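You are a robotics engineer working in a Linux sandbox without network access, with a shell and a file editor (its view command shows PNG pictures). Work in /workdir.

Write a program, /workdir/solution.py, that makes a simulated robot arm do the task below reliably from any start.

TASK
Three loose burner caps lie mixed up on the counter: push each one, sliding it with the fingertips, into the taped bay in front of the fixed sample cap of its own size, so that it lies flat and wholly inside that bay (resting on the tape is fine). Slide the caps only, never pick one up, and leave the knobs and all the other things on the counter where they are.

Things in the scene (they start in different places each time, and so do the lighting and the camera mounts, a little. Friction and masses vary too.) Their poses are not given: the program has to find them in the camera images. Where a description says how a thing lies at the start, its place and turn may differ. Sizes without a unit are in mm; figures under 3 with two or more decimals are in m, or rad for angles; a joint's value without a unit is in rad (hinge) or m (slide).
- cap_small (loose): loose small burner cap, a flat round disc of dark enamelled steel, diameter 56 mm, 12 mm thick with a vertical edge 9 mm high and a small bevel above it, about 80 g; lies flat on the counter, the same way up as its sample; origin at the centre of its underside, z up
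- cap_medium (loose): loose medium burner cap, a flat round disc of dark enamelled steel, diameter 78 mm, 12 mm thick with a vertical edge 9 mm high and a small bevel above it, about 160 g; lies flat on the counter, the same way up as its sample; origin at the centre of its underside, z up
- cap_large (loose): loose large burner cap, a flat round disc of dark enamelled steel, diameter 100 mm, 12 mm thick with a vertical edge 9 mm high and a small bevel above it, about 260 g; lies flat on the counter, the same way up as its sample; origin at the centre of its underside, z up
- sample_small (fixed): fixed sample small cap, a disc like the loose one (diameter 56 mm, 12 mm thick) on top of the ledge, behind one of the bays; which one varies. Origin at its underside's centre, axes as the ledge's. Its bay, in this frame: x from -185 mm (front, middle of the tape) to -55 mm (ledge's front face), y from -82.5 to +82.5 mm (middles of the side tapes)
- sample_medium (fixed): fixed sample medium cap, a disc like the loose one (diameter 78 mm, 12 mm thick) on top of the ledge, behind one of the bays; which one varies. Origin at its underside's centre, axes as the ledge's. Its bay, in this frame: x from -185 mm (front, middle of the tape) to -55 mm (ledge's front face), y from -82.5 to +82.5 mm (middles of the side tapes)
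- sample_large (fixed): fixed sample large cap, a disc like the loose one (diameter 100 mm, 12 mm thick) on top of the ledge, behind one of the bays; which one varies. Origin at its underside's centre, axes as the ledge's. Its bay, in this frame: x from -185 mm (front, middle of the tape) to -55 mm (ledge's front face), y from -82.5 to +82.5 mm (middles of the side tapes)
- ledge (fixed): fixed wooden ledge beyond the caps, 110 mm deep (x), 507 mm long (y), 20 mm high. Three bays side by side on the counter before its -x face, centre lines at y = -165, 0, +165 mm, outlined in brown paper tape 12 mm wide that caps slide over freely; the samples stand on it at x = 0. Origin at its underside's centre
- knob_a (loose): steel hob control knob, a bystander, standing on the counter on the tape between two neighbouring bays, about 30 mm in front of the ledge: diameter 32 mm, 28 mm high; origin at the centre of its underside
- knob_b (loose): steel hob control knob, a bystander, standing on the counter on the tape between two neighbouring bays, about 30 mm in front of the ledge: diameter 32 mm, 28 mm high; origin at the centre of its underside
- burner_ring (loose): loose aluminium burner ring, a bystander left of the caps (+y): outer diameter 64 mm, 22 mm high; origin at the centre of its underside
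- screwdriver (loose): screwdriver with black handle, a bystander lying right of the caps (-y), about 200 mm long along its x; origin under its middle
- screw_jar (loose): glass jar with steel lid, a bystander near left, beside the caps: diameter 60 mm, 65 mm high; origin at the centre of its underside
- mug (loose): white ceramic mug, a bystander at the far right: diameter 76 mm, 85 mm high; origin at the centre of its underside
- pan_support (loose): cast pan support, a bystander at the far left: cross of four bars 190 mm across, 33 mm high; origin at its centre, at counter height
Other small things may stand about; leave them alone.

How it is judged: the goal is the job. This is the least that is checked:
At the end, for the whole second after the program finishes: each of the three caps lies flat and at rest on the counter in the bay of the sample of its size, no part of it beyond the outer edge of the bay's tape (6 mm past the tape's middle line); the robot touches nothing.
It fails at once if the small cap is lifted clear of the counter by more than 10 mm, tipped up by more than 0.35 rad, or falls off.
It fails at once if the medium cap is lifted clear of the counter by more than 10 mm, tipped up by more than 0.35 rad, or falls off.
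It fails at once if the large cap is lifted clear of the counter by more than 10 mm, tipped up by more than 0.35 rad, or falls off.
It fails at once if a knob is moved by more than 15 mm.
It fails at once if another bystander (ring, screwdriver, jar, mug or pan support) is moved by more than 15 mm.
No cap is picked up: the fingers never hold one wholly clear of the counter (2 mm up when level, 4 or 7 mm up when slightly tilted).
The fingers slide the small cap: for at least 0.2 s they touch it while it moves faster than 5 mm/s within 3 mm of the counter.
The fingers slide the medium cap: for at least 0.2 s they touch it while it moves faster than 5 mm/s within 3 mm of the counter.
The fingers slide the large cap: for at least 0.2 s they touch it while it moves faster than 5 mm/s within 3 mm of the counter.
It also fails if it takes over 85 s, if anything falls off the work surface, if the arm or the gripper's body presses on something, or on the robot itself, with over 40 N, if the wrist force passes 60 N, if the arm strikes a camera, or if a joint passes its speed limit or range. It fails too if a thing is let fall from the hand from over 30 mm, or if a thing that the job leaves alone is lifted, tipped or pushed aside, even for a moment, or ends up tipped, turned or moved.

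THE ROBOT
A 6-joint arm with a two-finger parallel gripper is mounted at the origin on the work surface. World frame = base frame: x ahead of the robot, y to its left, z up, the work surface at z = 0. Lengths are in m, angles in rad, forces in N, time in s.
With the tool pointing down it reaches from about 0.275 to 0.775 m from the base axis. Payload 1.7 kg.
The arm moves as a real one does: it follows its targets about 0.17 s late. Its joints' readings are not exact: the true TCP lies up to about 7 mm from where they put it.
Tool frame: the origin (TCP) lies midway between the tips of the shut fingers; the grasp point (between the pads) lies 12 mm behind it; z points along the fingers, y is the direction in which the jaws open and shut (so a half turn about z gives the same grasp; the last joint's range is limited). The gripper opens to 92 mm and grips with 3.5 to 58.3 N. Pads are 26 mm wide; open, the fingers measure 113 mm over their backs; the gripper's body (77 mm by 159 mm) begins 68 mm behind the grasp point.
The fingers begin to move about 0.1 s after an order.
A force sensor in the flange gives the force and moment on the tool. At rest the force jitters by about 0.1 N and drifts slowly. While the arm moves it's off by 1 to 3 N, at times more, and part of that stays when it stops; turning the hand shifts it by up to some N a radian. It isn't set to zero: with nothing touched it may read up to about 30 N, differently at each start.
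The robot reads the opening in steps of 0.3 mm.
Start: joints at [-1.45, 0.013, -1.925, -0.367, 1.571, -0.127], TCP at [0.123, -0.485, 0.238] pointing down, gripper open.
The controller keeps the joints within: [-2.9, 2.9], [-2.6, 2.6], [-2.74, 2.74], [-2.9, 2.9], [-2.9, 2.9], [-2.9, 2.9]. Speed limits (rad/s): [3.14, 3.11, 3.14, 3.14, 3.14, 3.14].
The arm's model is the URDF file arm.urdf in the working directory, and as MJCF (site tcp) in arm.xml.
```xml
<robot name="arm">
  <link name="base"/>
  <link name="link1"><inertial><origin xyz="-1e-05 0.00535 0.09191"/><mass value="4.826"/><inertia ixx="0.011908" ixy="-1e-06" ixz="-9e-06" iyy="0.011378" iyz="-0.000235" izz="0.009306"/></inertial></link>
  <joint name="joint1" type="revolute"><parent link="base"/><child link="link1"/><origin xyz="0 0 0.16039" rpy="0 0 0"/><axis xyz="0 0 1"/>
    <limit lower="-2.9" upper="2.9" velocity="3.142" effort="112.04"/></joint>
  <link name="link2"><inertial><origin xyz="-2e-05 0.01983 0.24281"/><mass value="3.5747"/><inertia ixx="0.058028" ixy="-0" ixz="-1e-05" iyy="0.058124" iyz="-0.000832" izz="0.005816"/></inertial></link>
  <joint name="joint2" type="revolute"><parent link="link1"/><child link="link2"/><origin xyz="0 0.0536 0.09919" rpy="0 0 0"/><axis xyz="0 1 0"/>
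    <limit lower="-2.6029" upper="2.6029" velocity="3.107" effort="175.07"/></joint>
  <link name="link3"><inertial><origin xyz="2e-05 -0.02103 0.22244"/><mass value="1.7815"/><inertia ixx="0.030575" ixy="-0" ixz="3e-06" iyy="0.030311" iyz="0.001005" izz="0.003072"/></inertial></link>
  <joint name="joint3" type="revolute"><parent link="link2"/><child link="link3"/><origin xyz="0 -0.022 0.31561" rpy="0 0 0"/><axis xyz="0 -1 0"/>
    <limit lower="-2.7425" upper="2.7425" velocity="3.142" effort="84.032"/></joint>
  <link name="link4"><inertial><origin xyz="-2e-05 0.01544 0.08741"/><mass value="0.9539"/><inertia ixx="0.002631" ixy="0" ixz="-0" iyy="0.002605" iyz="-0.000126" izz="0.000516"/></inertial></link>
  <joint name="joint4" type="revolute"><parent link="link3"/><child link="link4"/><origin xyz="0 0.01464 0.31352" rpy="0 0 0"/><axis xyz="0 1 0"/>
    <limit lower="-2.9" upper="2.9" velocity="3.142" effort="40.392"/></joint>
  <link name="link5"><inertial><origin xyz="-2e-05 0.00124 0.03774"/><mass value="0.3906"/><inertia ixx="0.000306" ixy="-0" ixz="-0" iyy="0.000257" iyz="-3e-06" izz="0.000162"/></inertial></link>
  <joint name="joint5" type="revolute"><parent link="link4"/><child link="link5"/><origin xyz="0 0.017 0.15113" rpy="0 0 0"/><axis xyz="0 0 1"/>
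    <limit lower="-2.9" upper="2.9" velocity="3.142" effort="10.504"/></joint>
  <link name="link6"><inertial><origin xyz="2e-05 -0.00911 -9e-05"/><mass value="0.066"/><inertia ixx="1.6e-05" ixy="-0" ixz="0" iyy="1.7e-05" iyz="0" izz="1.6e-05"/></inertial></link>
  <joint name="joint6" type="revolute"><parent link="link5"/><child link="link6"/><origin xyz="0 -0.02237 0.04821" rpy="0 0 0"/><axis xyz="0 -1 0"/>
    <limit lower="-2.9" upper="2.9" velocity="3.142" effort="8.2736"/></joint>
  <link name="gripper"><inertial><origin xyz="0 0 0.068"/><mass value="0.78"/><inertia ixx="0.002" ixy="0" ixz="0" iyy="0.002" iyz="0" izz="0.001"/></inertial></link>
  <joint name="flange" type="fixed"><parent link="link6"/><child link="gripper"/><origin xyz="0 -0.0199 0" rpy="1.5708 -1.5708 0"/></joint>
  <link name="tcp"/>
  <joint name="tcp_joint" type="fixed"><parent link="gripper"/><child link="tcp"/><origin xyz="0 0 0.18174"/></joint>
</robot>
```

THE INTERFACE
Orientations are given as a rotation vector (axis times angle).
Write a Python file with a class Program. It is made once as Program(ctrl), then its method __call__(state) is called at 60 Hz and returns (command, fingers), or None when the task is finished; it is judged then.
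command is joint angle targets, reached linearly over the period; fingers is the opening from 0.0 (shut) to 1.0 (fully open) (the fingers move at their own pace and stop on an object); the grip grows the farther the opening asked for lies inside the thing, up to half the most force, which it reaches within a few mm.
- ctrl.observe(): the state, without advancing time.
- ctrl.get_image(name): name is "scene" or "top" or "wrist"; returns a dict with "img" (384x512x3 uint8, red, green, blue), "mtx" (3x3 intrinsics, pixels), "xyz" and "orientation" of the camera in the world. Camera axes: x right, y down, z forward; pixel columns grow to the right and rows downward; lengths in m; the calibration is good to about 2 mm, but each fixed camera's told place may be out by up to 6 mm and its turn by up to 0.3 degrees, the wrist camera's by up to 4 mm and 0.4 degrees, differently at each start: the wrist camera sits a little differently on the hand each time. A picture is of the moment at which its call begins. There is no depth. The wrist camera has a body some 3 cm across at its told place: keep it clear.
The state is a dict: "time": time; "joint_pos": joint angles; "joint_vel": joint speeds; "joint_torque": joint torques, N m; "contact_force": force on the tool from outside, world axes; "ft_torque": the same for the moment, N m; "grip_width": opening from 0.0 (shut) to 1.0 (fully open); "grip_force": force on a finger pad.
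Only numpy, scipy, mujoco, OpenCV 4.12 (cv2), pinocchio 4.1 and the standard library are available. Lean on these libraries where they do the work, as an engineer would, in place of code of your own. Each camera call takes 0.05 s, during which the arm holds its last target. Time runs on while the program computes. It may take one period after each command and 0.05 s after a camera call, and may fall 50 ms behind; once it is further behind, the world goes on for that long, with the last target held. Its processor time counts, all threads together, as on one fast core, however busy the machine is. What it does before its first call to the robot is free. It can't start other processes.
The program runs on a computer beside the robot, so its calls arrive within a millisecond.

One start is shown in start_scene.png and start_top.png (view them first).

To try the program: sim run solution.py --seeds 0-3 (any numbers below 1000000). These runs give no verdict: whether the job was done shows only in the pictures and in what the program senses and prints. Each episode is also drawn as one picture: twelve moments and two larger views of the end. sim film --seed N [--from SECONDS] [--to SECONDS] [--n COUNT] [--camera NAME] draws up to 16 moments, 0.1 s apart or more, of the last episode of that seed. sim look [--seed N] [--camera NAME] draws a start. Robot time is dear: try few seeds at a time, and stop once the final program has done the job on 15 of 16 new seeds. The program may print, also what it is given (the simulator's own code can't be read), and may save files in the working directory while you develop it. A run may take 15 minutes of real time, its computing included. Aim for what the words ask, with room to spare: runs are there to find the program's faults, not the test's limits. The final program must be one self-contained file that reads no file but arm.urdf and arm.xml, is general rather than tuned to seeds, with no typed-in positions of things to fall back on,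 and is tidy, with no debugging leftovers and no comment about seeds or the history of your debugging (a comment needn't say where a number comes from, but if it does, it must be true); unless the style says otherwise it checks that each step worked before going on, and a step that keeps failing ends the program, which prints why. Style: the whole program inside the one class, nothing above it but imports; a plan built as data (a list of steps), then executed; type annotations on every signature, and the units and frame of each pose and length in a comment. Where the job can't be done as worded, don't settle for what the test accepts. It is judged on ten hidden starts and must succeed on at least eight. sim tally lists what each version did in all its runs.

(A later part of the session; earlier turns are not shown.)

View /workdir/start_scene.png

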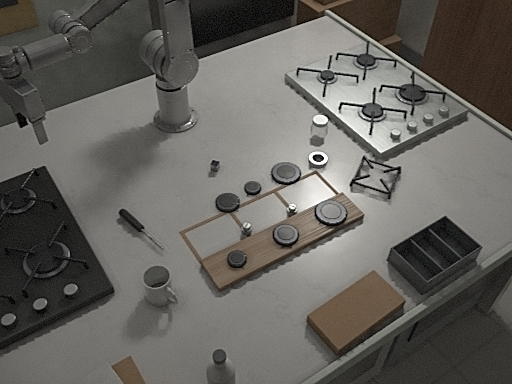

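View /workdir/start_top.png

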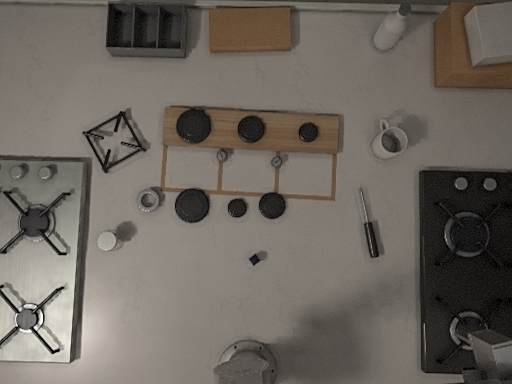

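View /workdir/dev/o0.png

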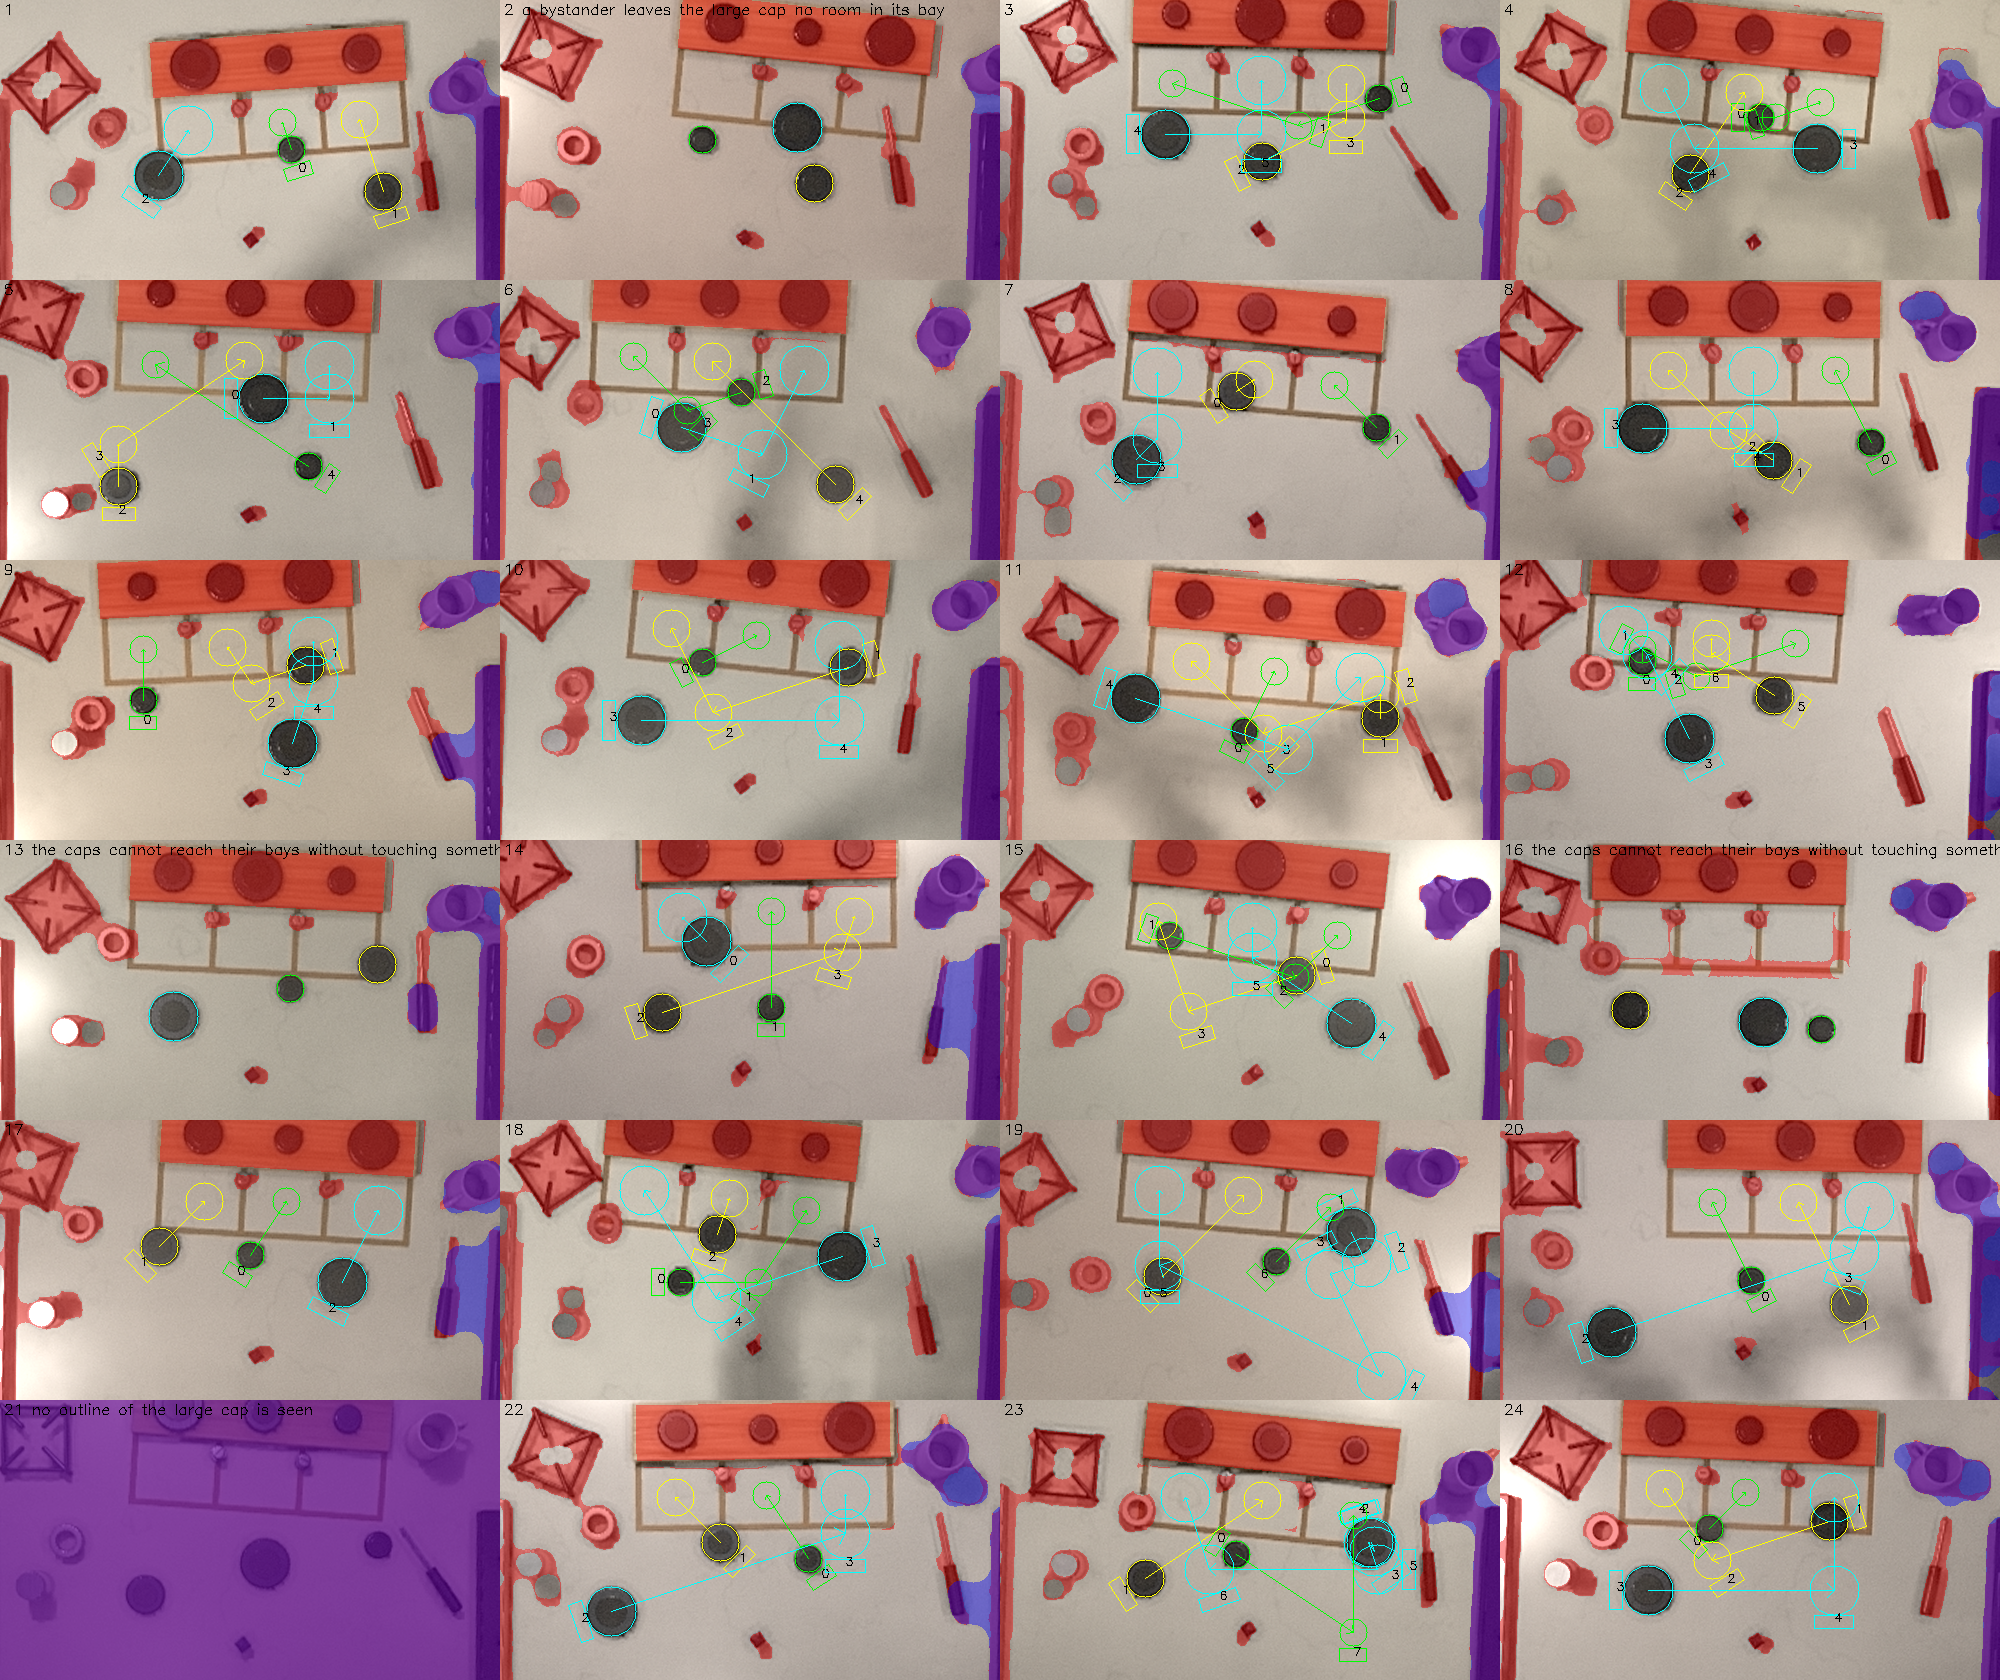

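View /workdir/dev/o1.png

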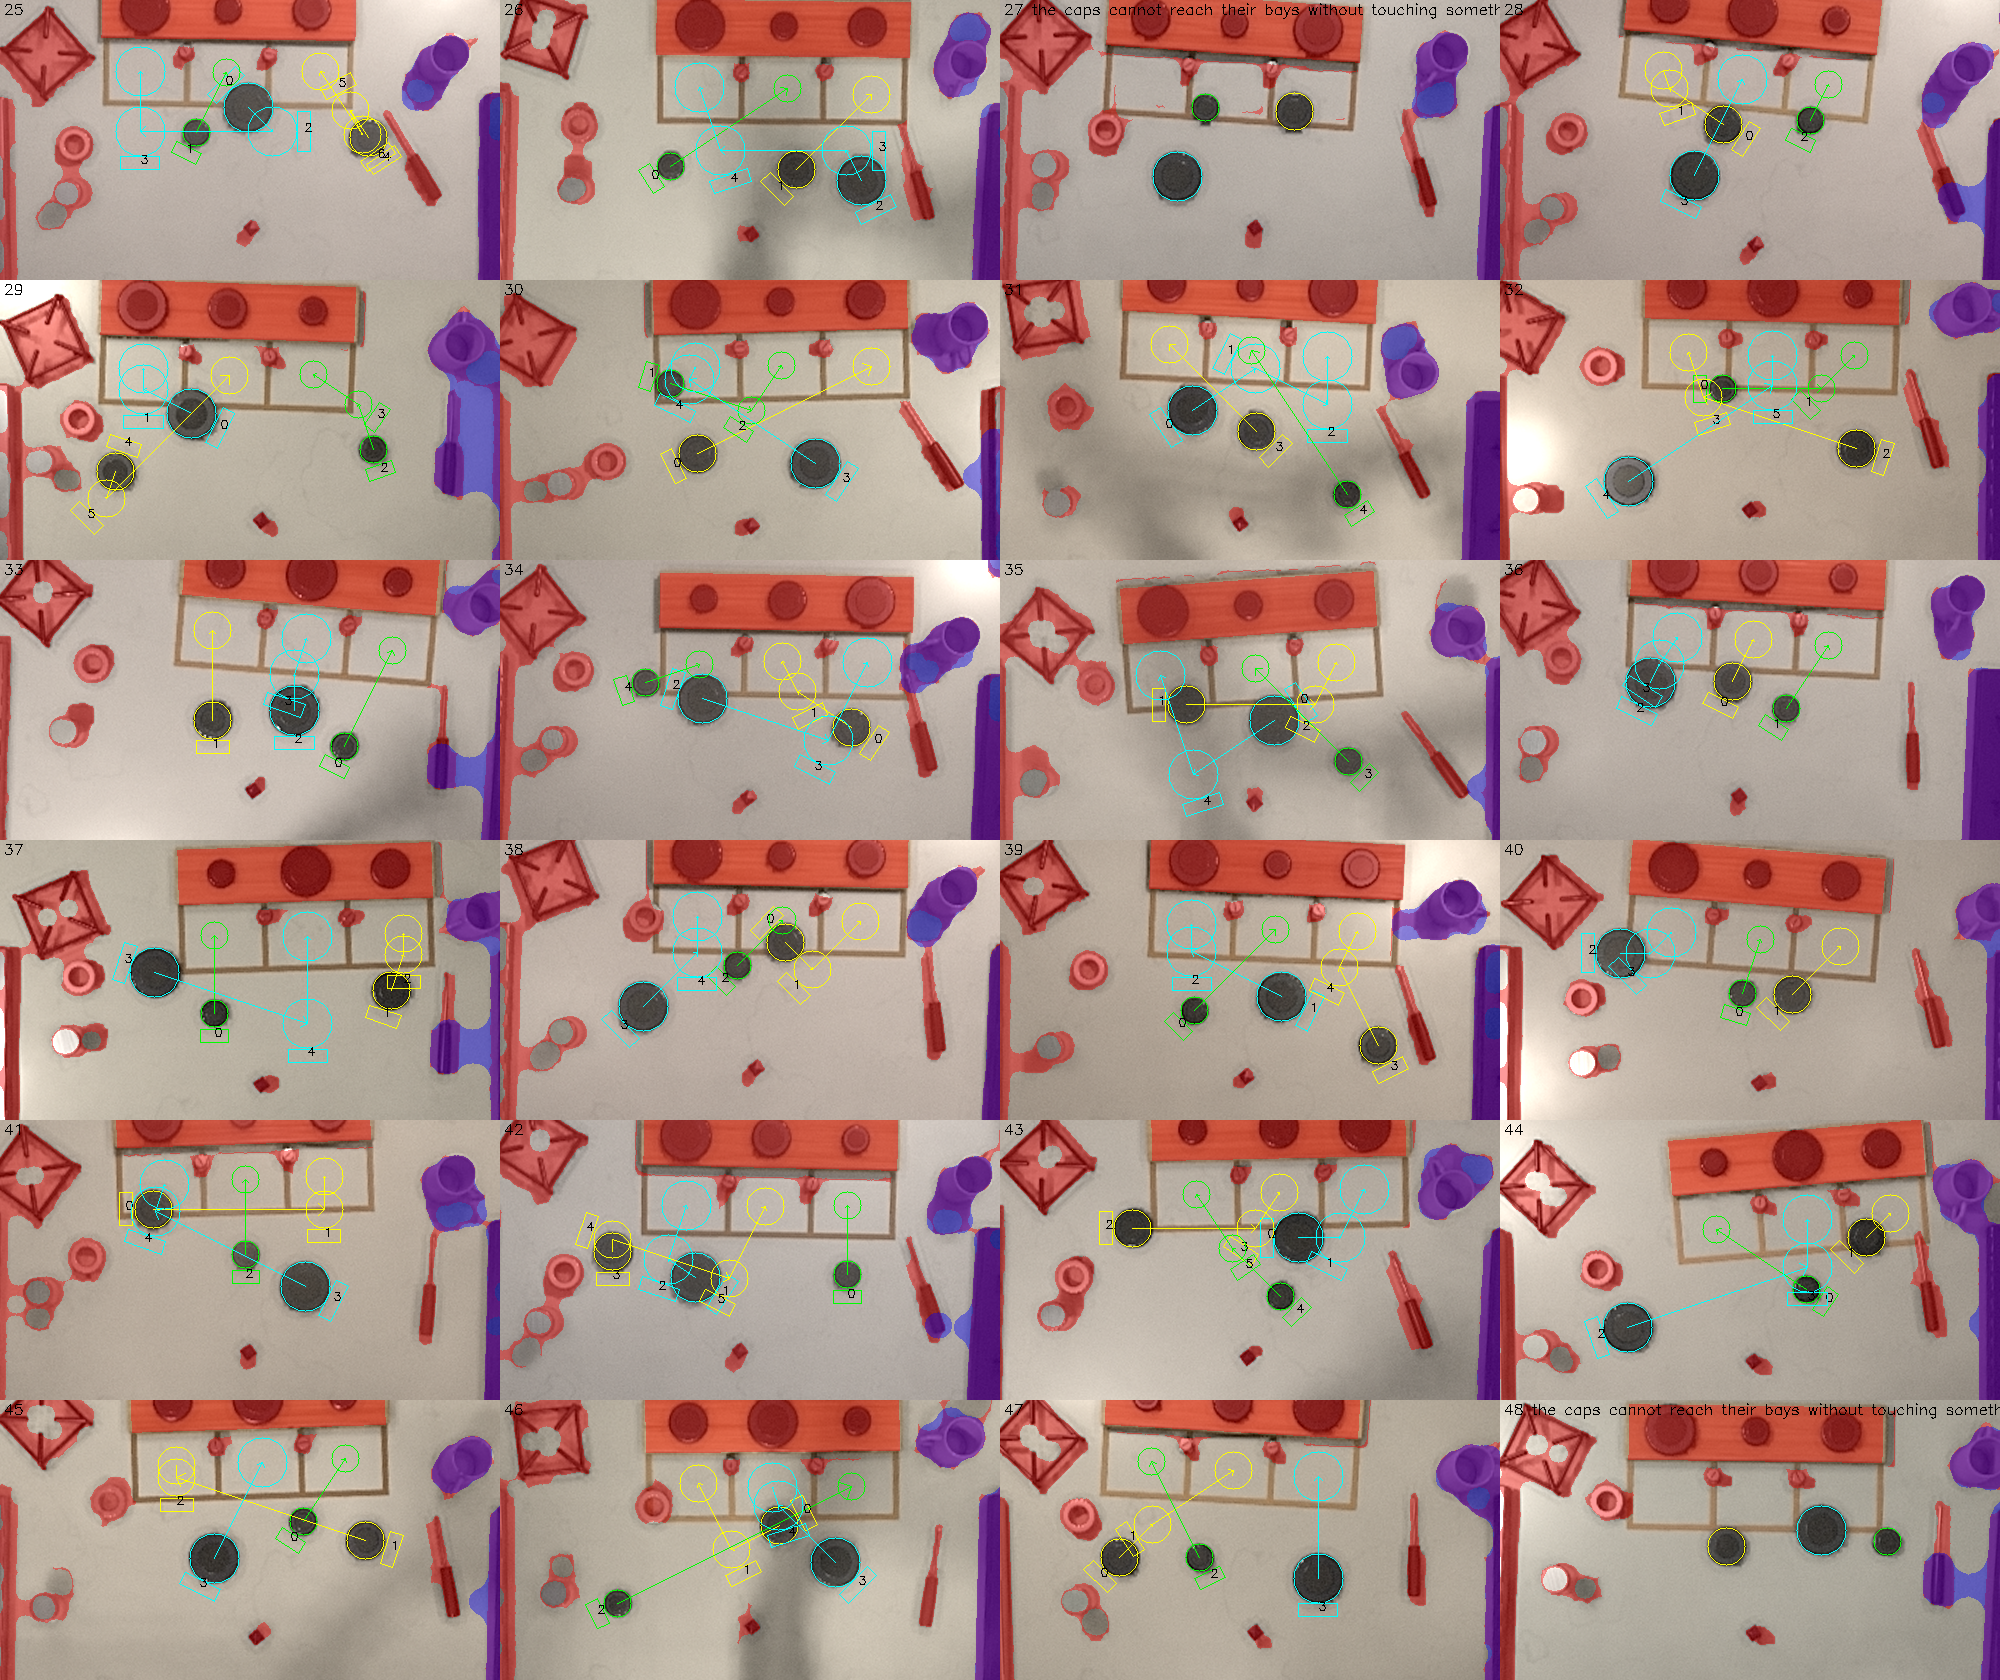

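```bash
cd /workdir; cat > dev/tail.py <<'E'


import pickle, time as _t, hashlib
_Base = Program
class Program(_Base):
    def __init__(s, ctrl):
        s.tr=[]; s.shots=[]; s.cur=None
        super().__init__(ctrl)
    def shoot(s, camera, frames=1):
        r=super().shoot(camera, frames); s.shots.append((camera,s.state['time'],s.pose.copy(),tuple(r))); return r
    def register(s, step):
        super().register(step)
        res=[(r-s.to_arm(p)-s.camera_bias*np.exp(1j*y))*1e3 for p,y,r in s.sightings]
        print(f"t={s.state['time']:.1f} gain {s.map_gain:.4f} shift@.5 {(s.to_arm(.5)-.5)*1e3:.1f} bias {s.camera_bias*1e3:.1f} res",np.round(np.abs(res),1))
    def plan_pushes(s, step):
        t=_t.process_time(); super().plan_pushes(step); print('plan',''.join(p.cap[:1] for p in s.plan),f'{_t.process_time()-t:.1f}s')
    def confirm(s, cap, e):
        try: super().confirm(cap,e)
        finally: print(f"  t={s.state['time']:.1f} {cap} z={s.pose[2]*1e3:.0f} yaw {s.pose[3]:.2f} err(tool) {(s.caps[cap]-e)*np.exp(-1j*s.pose[3])*1e3:.1f}")
    def touch_counter(s, *a):
        yield from super().touch_counter(*a); print(f"  floor {s.floor*1e3:.1f} r={np.hypot(*s.pose[:2]):.2f}")
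    def verify(s, step):
        print('margins',{c:(round(float(s.bay_margin(c,p))*1e3,1), np.round((s.to_ledge(p)-1j*s.bay[c])*1e3,0).item()) for c,p in s.caps.items()}); super().verify(step)
    def __call__(s, st):
        o=super().__call__(st)
        s.tr.append((st['time'],*s.pose,*s.forward(st['joint_pos'])[0],*st['contact_force'],st['grip_width']))
        if o is None:
            k=hashlib.md5(s.shots[0][3][2].tobytes()).hexdigest()[:6]; print('log',k)
            pickle.dump((np.array(s.tr),s.shots),open(f'dev/log_{k}.pkl','wb'))
        return o
E
cat solution.py dev/tail.py > dev/dbg.py; sim run dev/dbg.py --seeds 3
```

```text
seed 3: ran (39.15 s, 2.45 s of it while the program computed)
  peaks (forces smoothed over 0.04 s; joint_speed as a share of its limit): {'wrist_N': 36.7, 'joint_speed': 0.68}
  printed:
    t=7.2 gain 0.9897+0.0064j shift@.5 -6.3+5.8j bias 0.3+1.6j res [0.2 0.4 0.9 0.8]
    plan ssmll 1.7s
      t=10.2 small z=110 yaw 1.90 err(tool) -0.5-0.7j
      floor -3.7 r=0.65
      t=15.6 small z=0 yaw 1.90 err(tool) -2.4-0.5j
      t=19.0 small z=0 yaw 1.26 err(tool) -1.8-0.4j
      t=21.1 medium z=110 yaw -0.78 err(tool) -0.4-0.8j
      floor -2.3 r=0.40
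      t=25.6 medium z=2 yaw -0.78 err(tool) -2.1-0.6j
      t=27.6 large z=110 yaw -1.56 err(tool) 1.2+0.4j
      floor -3.0 r=0.54
      t=32.0 large z=1 yaw -1.57 err(tool) -1.7-0.6j
      t=34.9 large z=1 yaw -0.01 err(tool) -1.2-1.6j
    margins {'large': (15.7, (-125-5j)), 'medium': (25.7, (-126-10j)), 'small': (32.9, (-130+5j))}
    Done: each cap lies in the bay of its sample.
    log 28e7dc
seed 3 drawn, picture: /workdir/pics/film_2_3.png
1 run
```

View /workdir/pics/film_2_3.png

```bash
cd /workdir; sim tally; python3 -c "import matplotlib; print(matplotlib.__version__)"; cat > dev/tr.py <<'E'
import pickle,sys,numpy as np
tr,sh=pickle.load(open(f'dev/log_{sys.argv[1]}.pkl','rb'))
a,b,k=float(sys.argv[2]),float(sys.argv[3]),int(sys.argv[4])
for r in tr[(tr[:,0]>a)&(tr[:,0]<b)][::k]: print(f'{r[0]:.2f} zc {r[3]*1e3:.2f} z {r[7]*1e3:.2f} lag {np.hypot(r[1]-r[5],r[2]-r[6])*1e3:.1f} F',np.round(r[8:11],1),round(r[11]*92,1))
E
python3 dev/tr.py 28e7dc 10.6 13.6 2; python3 dev/tr.py 28e7dc 13.6 19 8
```

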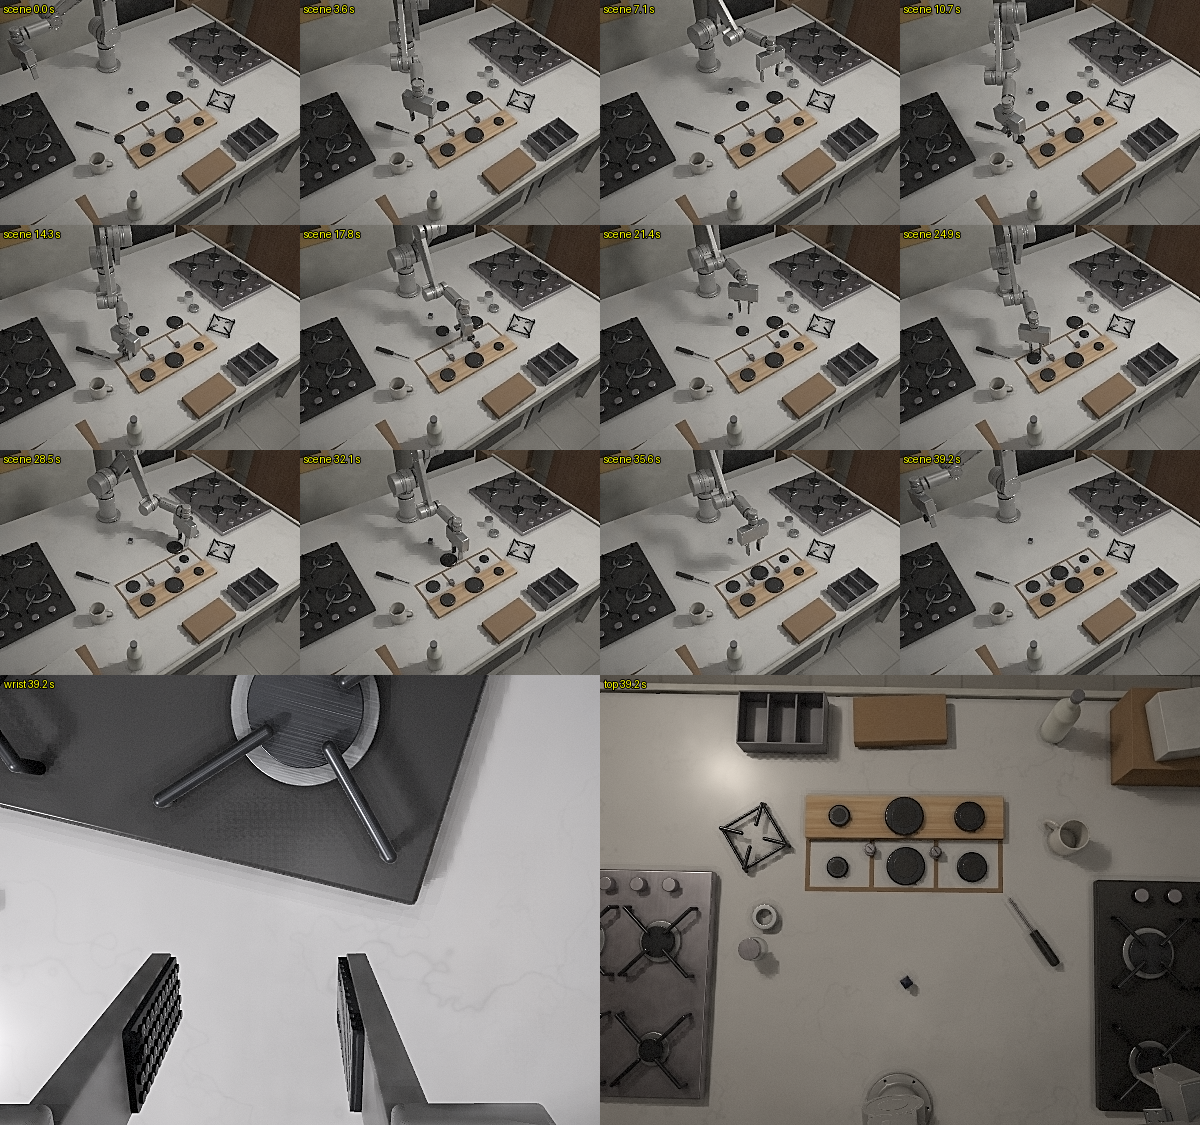

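```text
version 1, dev/probe.py: 1 runs, on seeds 1; peak wrist force 1 N, highest fall 0 mm, largest shift of a thing to be left alone 0 mm
version 2, dev/dbg.py: 1 runs, on seeds 3; peak wrist force 37 N, highest fall 0 mm, largest shift of a thing to be left alone 0 mm
The program as it stands hasn't run.
10.62 zc 38.93 z 78.61 lag 1.6 F [-0.5 -4.1  0.1] 30.6
10.65 zc 31.69 z 71.22 lag 1.3 F [-1.3 -3.  -1. ] 30.6
10.68 zc 25.46 z 63.67 lag 1.1 F [-0.6 -3.3 -0.3] 30.6
10.72 zc 20.22 z 56.09 lag 1.0 F [ 0.3 -2.9 -0.3] 30.6
10.75 zc 15.98 z 48.58 lag 0.8 F [ 0.2 -2.7 -0.5] 30.6
10.78 zc 12.74 z 41.29 lag 0.7 F [-1.  -2.7 -0.3] 30.6
10.82 zc 10.50 z 34.38 lag 0.4 F [-0.6 -2.3  0.5] 30.6
10.85 zc 9.25 z 27.96 lag 0.2 F [ 0.3 -2.5 -0.5] 30.6
10.88 zc 9.00 z 22.27 lag 0.5 F [-0.7 -2.8 -0.6] 30.6
10.92 zc 9.00 z 17.45 lag 0.9 F [-0.7 -3.7 -0.4] 30.6
10.95 zc 9.00 z 13.71 lag 1.3 F [-0.4 -2.8 -1.3] 30.6
10.98 zc 9.00 z 11.13 lag 1.5 F [-0.2 -3.3 -0.5] 30.6
11.02 zc 9.00 z 9.63 lag 1.5 F [-0.1 -3.3 -0.3] 30.6
11.05 zc 9.00 z 9.00 lag 1.3 F [-0.6 -3.2  0.1] 30.6
11.08 zc 9.00 z 8.98 lag 1.0 F [-0.1 -2.9 -0.2] 30.6
11.12 zc 9.00 z 9.25 lag 0.7 F [-0.  -3.1  0.3] 30.6
11.15 zc 9.00 z 9.47 lag 0.4 F [-0.2 -3.5  0.2] 30.6
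11.18 zc 8.87 z 9.61 lag 0.3 F [-0.2 -2.8  0.4] 30.6
11.22 zc 8.60 z 9.69 lag 0.2 F [-0.5 -3.3  0.2] 30.6
11.25 zc 8.33 z 9.75 lag 0.2 F [-0.8 -3.   0.1] 30.6
11.28 zc 8.07 z 9.82 lag 0.1 F [-0.6 -3.2 -0.2] 30.6
11.32 zc 7.80 z 9.80 lag 0.2 F [-0.9 -3.3 -0.2] 30.6
11.35 zc 7.53 z 9.65 lag 0.2 F [-0.6 -2.9 -0. ] 30.6
11.38 zc 7.27 z 9.35 lag 0.2 F [-0.6 -3.   0.3] 30.6
11.42 zc 7.00 z 8.93 lag 0.2 F [-0.6 -3.2  0. ] 30.6
11.45 zc 6.73 z 8.52 lag 0.2 F [-0.8 -2.6 -0.1] 30.6
11.48 zc 6.47 z 8.12 lag 0.2 F [-1.2 -3.  -0.4] 30.6
11.52 zc 6.20 z 7.75 lag 0.2 F [-0.5 -2.9 -0.3] 30.6
11.55 zc 5.93 z 7.40 lag 0.2 F [-0.6 -3.2  0.1] 30.6
11.58 zc 5.67 z 7.08 lag 0.2 F [-0.8 -2.9  0.3] 30.6
11.62 zc 5.40 z 6.78 lag 0.2 F [-0.5 -3.1  0.3] 30.6
11.65 zc 5.13 z 6.50 lag 0.2 F [-0.5 -2.9  0.3] 30.6
11.68 zc 4.87 z 6.23 lag 0.2 F [-0.6 -3.  -0.1] 30.6
11.72 zc 4.60 z 5.96 lag 0.2 F [-0.8 -2.9  0. ] 30.6
11.75 zc 4.33 z 5.70 lag 0.2 F [-0.6 -3.2 -0.1] 30.6
11.78 zc 4.07 z 5.44 lag 0.1 F [-1.  -3.4  0.2] 30.6
11.82 zc 3.80 z 5.16 lag 0.0 F [-0.8 -3.3 -0.2] 30.6
11.85 zc 3.53 z 4.91 lag 0.1 F [-0.4 -3.1 -0. ] 30.6
11.88 zc 3.27 z 4.64 lag 0.1 F [-0.2 -3.   0.2] 30.6
11.92 zc 3.00 z 4.37 lag 0.2 F [-0.1 -2.8  0. ] 30.6
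11.95 zc 2.73 z 4.11 lag 0.2 F [ 0.1 -2.7 -0.1] 30.6
11.98 zc 2.47 z 3.84 lag 0.2 F [-0.  -2.8  0. ] 30.6
12.02 zc 2.20 z 3.56 lag 0.2 F [-0.5 -3.   0.2] 30.6
12.05 zc 1.93 z 3.29 lag 0.2 F [-0.6 -3.2  0.2] 30.6
12.08 zc 1.67 z 3.02 lag 0.2 F [-0.4 -3.1  0.2] 30.6
12.12 zc 1.40 z 2.76 lag 0.2 F [-0.2 -2.9  0.3] 30.6
12.15 zc 1.13 z 2.50 lag 0.2 F [-0.3 -3.   0.2] 30.6
12.18 zc 0.87 z 2.23 lag 0.2 F [-0.4 -3.1  0.4] 30.6
12.22 zc 0.60 z 1.96 lag 0.2 F [-0.7 -3.1  0.2] 30.6
12.25 zc 0.33 z 1.70 lag 0.2 F [-0.2 -3.2  0.3] 30.6
12.28 zc 0.07 z 1.43 lag 0.2 F [-0.2 -3.1  0.4] 30.6
12.32 zc -0.20 z 1.16 lag 0.2 F [-0.3 -3.1  0.1] 30.6
12.35 zc -0.47 z 0.90 lag 0.2 F [-0.3 -3.1  0.3] 30.6
12.38 zc -0.73 z 0.63 lag 0.2 F [-0.4 -3.2  0.7] 30.6
12.42 zc -1.00 z 0.36 lag 0.2 F [-0.3 -3.3  0.5] 30.6
12.45 zc -1.27 z 0.10 lag 0.2 F [-0.4 -3.3  0.4] 30.6
12.48 zc -1.53 z -0.16 lag 0.2 F [-0.5 -3.   0.1] 30.6
12.52 zc -1.80 z -0.44 lag 0.2 F [-0.6 -3.   0.2] 30.6
12.55 zc -2.07 z -0.71 lag 0.2 F [-0.7 -2.9  0.3] 30.6
12.58 zc -2.33 z -0.97 lag 0.2 F [-0.2 -2.7 -0.1] 30.6
12.62 zc -2.60 z -1.24 lag 0.2 F [-0.1 -2.9 -0.1] 30.6
12.65 zc -2.87 z -1.51 lag 0.2 F [-0.4 -3.2  0. ] 30.6
12.68 zc -3.13 z -1.77 lag 0.2 F [-0.5 -3.2  0.1] 30.6
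12.72 zc -3.40 z -2.03 lag 0.2 F [-0.7 -3.1  0.2] 30.6
12.75 zc -3.67 z -2.30 lag 0.2 F [-0.6 -3.5  0.2] 30.6
12.78 zc -3.93 z -2.58 lag 0.2 F [-0.8 -3.1  0.4] 30.6
12.82 zc -4.20 z -2.84 lag 0.2 F [-0.8 -2.9  0.4] 30.6
12.85 zc -4.47 z -3.10 lag 0.2 F [-0.6 -3.   0.4] 30.6
12.88 zc -4.73 z -3.37 lag 0.2 F [-0.7 -2.7  0.2] 30.6
12.92 zc -5.00 z -3.62 lag 0.2 F [-0.4 -2.7  1.2] 30.6
12.95 zc -3.22 z -3.71 lag 0.2 F [-9.6  2.9 12.6] 30.6
12.98 zc -0.26 z -3.72 lag 0.2 F [-11.5   4.3  14.6] 30.9
13.02 zc 0.33 z -3.72 lag 0.2 F [-11.2   4.4  14.7] 30.9
13.05 zc 0.33 z -3.72 lag 0.2 F [-11.    4.3  14.3] 30.9
13.08 zc 0.33 z -3.69 lag 0.2 F [-9.3  3.1 10.1] 30.9
13.12 zc 0.33 z -3.54 lag 0.4 F [-0.7 -3.2 -0. ] 30.9
13.15 zc 0.33 z -3.43 lag 0.9 F [-0.2 -3.2 -0.1] 30.6
13.18 zc 0.33 z -3.29 lag 1.7 F [-0.4 -3.1 -0. ] 30.6
13.22 zc 0.33 z -2.94 lag 3.2 F [-0.4 -3.3 -0.1] 30.6
13.25 zc 0.33 z -2.25 lag 5.2 F [-0.6 -3.4 -0.3] 30.6
13.28 zc 0.33 z -1.43 lag 7.6 F [-0.3 -3.7  0.2] 30.6
13.32 zc 0.33 z -0.83 lag 10.2 F [-0.3 -3.4  0.5] 30.6
13.35 zc 0.33 z -0.59 lag 12.7 F [-0.1 -3.9  0.2] 30.6
13.38 zc 0.33 z -0.59 lag 15.0 F [ 0.3 -4.2  0.3] 30.6
13.42 zc 0.33 z -0.53 lag 17.2 F [-0.6 -4.1  0.2] 30.6
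13.45 zc 0.33 z -0.45 lag 18.8 F [-0.4 -3.9  0.2] 30.6
13.48 zc 0.33 z -0.40 lag 19.8 F [ 0.4 -3.7  0. ] 30.6
13.52 zc 0.33 z -0.35 lag 20.4 F [-0.2 -3.6 -0.6] 30.6
13.55 zc 0.33 z -0.31 lag 20.7 F [-0.7 -4.1 -0.6] 30.6
13.58 zc 0.33 z -0.29 lag 20.7 F [-0.6 -3.8 -1.4] 30.6
13.62 zc 0.33 z -0.26 lag 20.7 F [-0.3 -3.7 -0.3] 30.6
13.75 zc 0.33 z -0.12 lag 20.9 F [-1.2 -4.2  1. ] 30.6
13.88 zc 0.33 z -0.10 lag 21.0 F [-0.6 -4.   0.4] 30.6
14.02 zc 0.33 z -0.07 lag 21.0 F [-0.5 -3.2  0.6] 30.6
14.15 zc 0.33 z -0.03 lag 21.0 F [-0.9 -3.3  0.4] 30.6
14.28 zc 0.33 z 0.07 lag 20.9 F [ 0.2 -3.6 -0.1] 30.6
14.42 zc 0.33 z 0.18 lag 20.6 F [-0.  -3.8 -0. ] 30.6
14.55 zc 0.33 z 0.26 lag 20.5 F [-0.6 -3.7 -0.4] 30.6
14.68 zc 0.33 z 0.30 lag 20.4 F [-0.5 -3.7 -0.2] 30.6
14.82 zc 0.33 z 0.33 lag 19.3 F [-0.6 -3.8  0.3] 30.6
14.95 zc 0.33 z 0.31 lag 12.7 F [-0.5 -2.9 -0. ] 30.6
15.08 zc 0.33 z 0.35 lag 4.4 F [-0.8 -3.8 -0.2] 30.6
15.22 zc 0.33 z 0.39 lag 0.9 F [-0.3 -3.5  0.4] 30.6
15.35 zc 0.33 z 0.38 lag 0.3 F [-0.2 -3.4  0.2] 30.6
15.48 zc 0.33 z 0.36 lag 6.7 F [-0.1 -3.5  0.2] 30.6
15.67 zc 0.33 z 2.46 lag 5.0 F [ 0.7 -2.7  0.6] 30.6
15.80 zc 0.33 z 2.74 lag 11.0 F [ 0.3 -3.1  0.9] 30.6
15.93 zc 0.33 z -0.41 lag 15.1 F [-0.1 -3.3  0.1] 30.6
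16.07 zc 0.33 z -1.44 lag 9.1 F [-1.8 -2.8 -1.3] 30.6
16.20 zc 0.33 z -1.21 lag 2.4 F [-1.  -2.   0.1] 30.6
16.33 zc 0.33 z -0.99 lag 11.6 F [-0.5 -2.5 -0.2] 30.6
16.47 zc 0.33 z -0.87 lag 19.7 F [-1.3 -2.8 -0.3] 30.6
16.60 zc 0.33 z 0.36 lag 20.8 F [-1.9 -2.1 -0.2] 30.6
16.73 zc 0.33 z 2.46 lag 20.4 F [-1.4 -2.5 -0.2] 30.6
16.87 zc 0.33 z 2.18 lag 20.2 F [-1.2 -2.1  0.1] 30.6
17.00 zc 0.33 z 1.00 lag 20.3 F [-1.  -2.6  0.4] 30.6
17.13 zc 0.33 z 0.60 lag 20.3 F [-1.  -2.1 -0. ] 30.6
17.27 zc 0.33 z 0.49 lag 20.3 F [-0.8 -3.1 -0.5] 30.6
17.40 zc 0.33 z 0.40 lag 20.4 F [-1.4 -2.7 -0.1] 30.6
17.53 zc 0.33 z 0.36 lag 20.4 F [-1.5 -2.8 -0.3] 30.6
17.67 zc 0.33 z 0.34 lag 20.4 F [-0.9 -3.   0.4] 30.6
17.80 zc 0.33 z 0.32 lag 20.4 F [-0.9 -2.3  1. ] 30.6
17.93 zc 0.33 z 0.30 lag 20.4 F [-1.1 -2.2 -0.1] 30.6
18.07 zc 0.33 z 0.29 lag 20.4 F [-1.2 -2.7  0.3] 30.6
18.20 zc 0.33 z 0.28 lag 20.4 F [-0.8 -2.9 -0. ] 30.6
18.33 zc 0.33 z 0.28 lag 17.4 F [-1.  -1.7  0.5] 30.6
18.47 zc 0.33 z 0.31 lag 9.6 F [-1.4 -1.7 -0.4] 30.6
18.60 zc 0.33 z 0.25 lag 2.4 F [-0.9 -1.6  0.1] 30.6
18.73 zc 0.33 z 0.23 lag 0.6 F [-1.1 -1.9  0.1] 30.6
18.87 zc 0.33 z 0.28 lag 1.4 F [-1.3 -2.  -0. ] 30.6
Traceback (most recent call last):
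  File "<string>", line 1, in <module>
    import matplotlib; print(matplotlib.__version__)
    ^^^^^^^^^^^^^^^^^
ModuleNotFoundError: No module named 'matplotlib'
```

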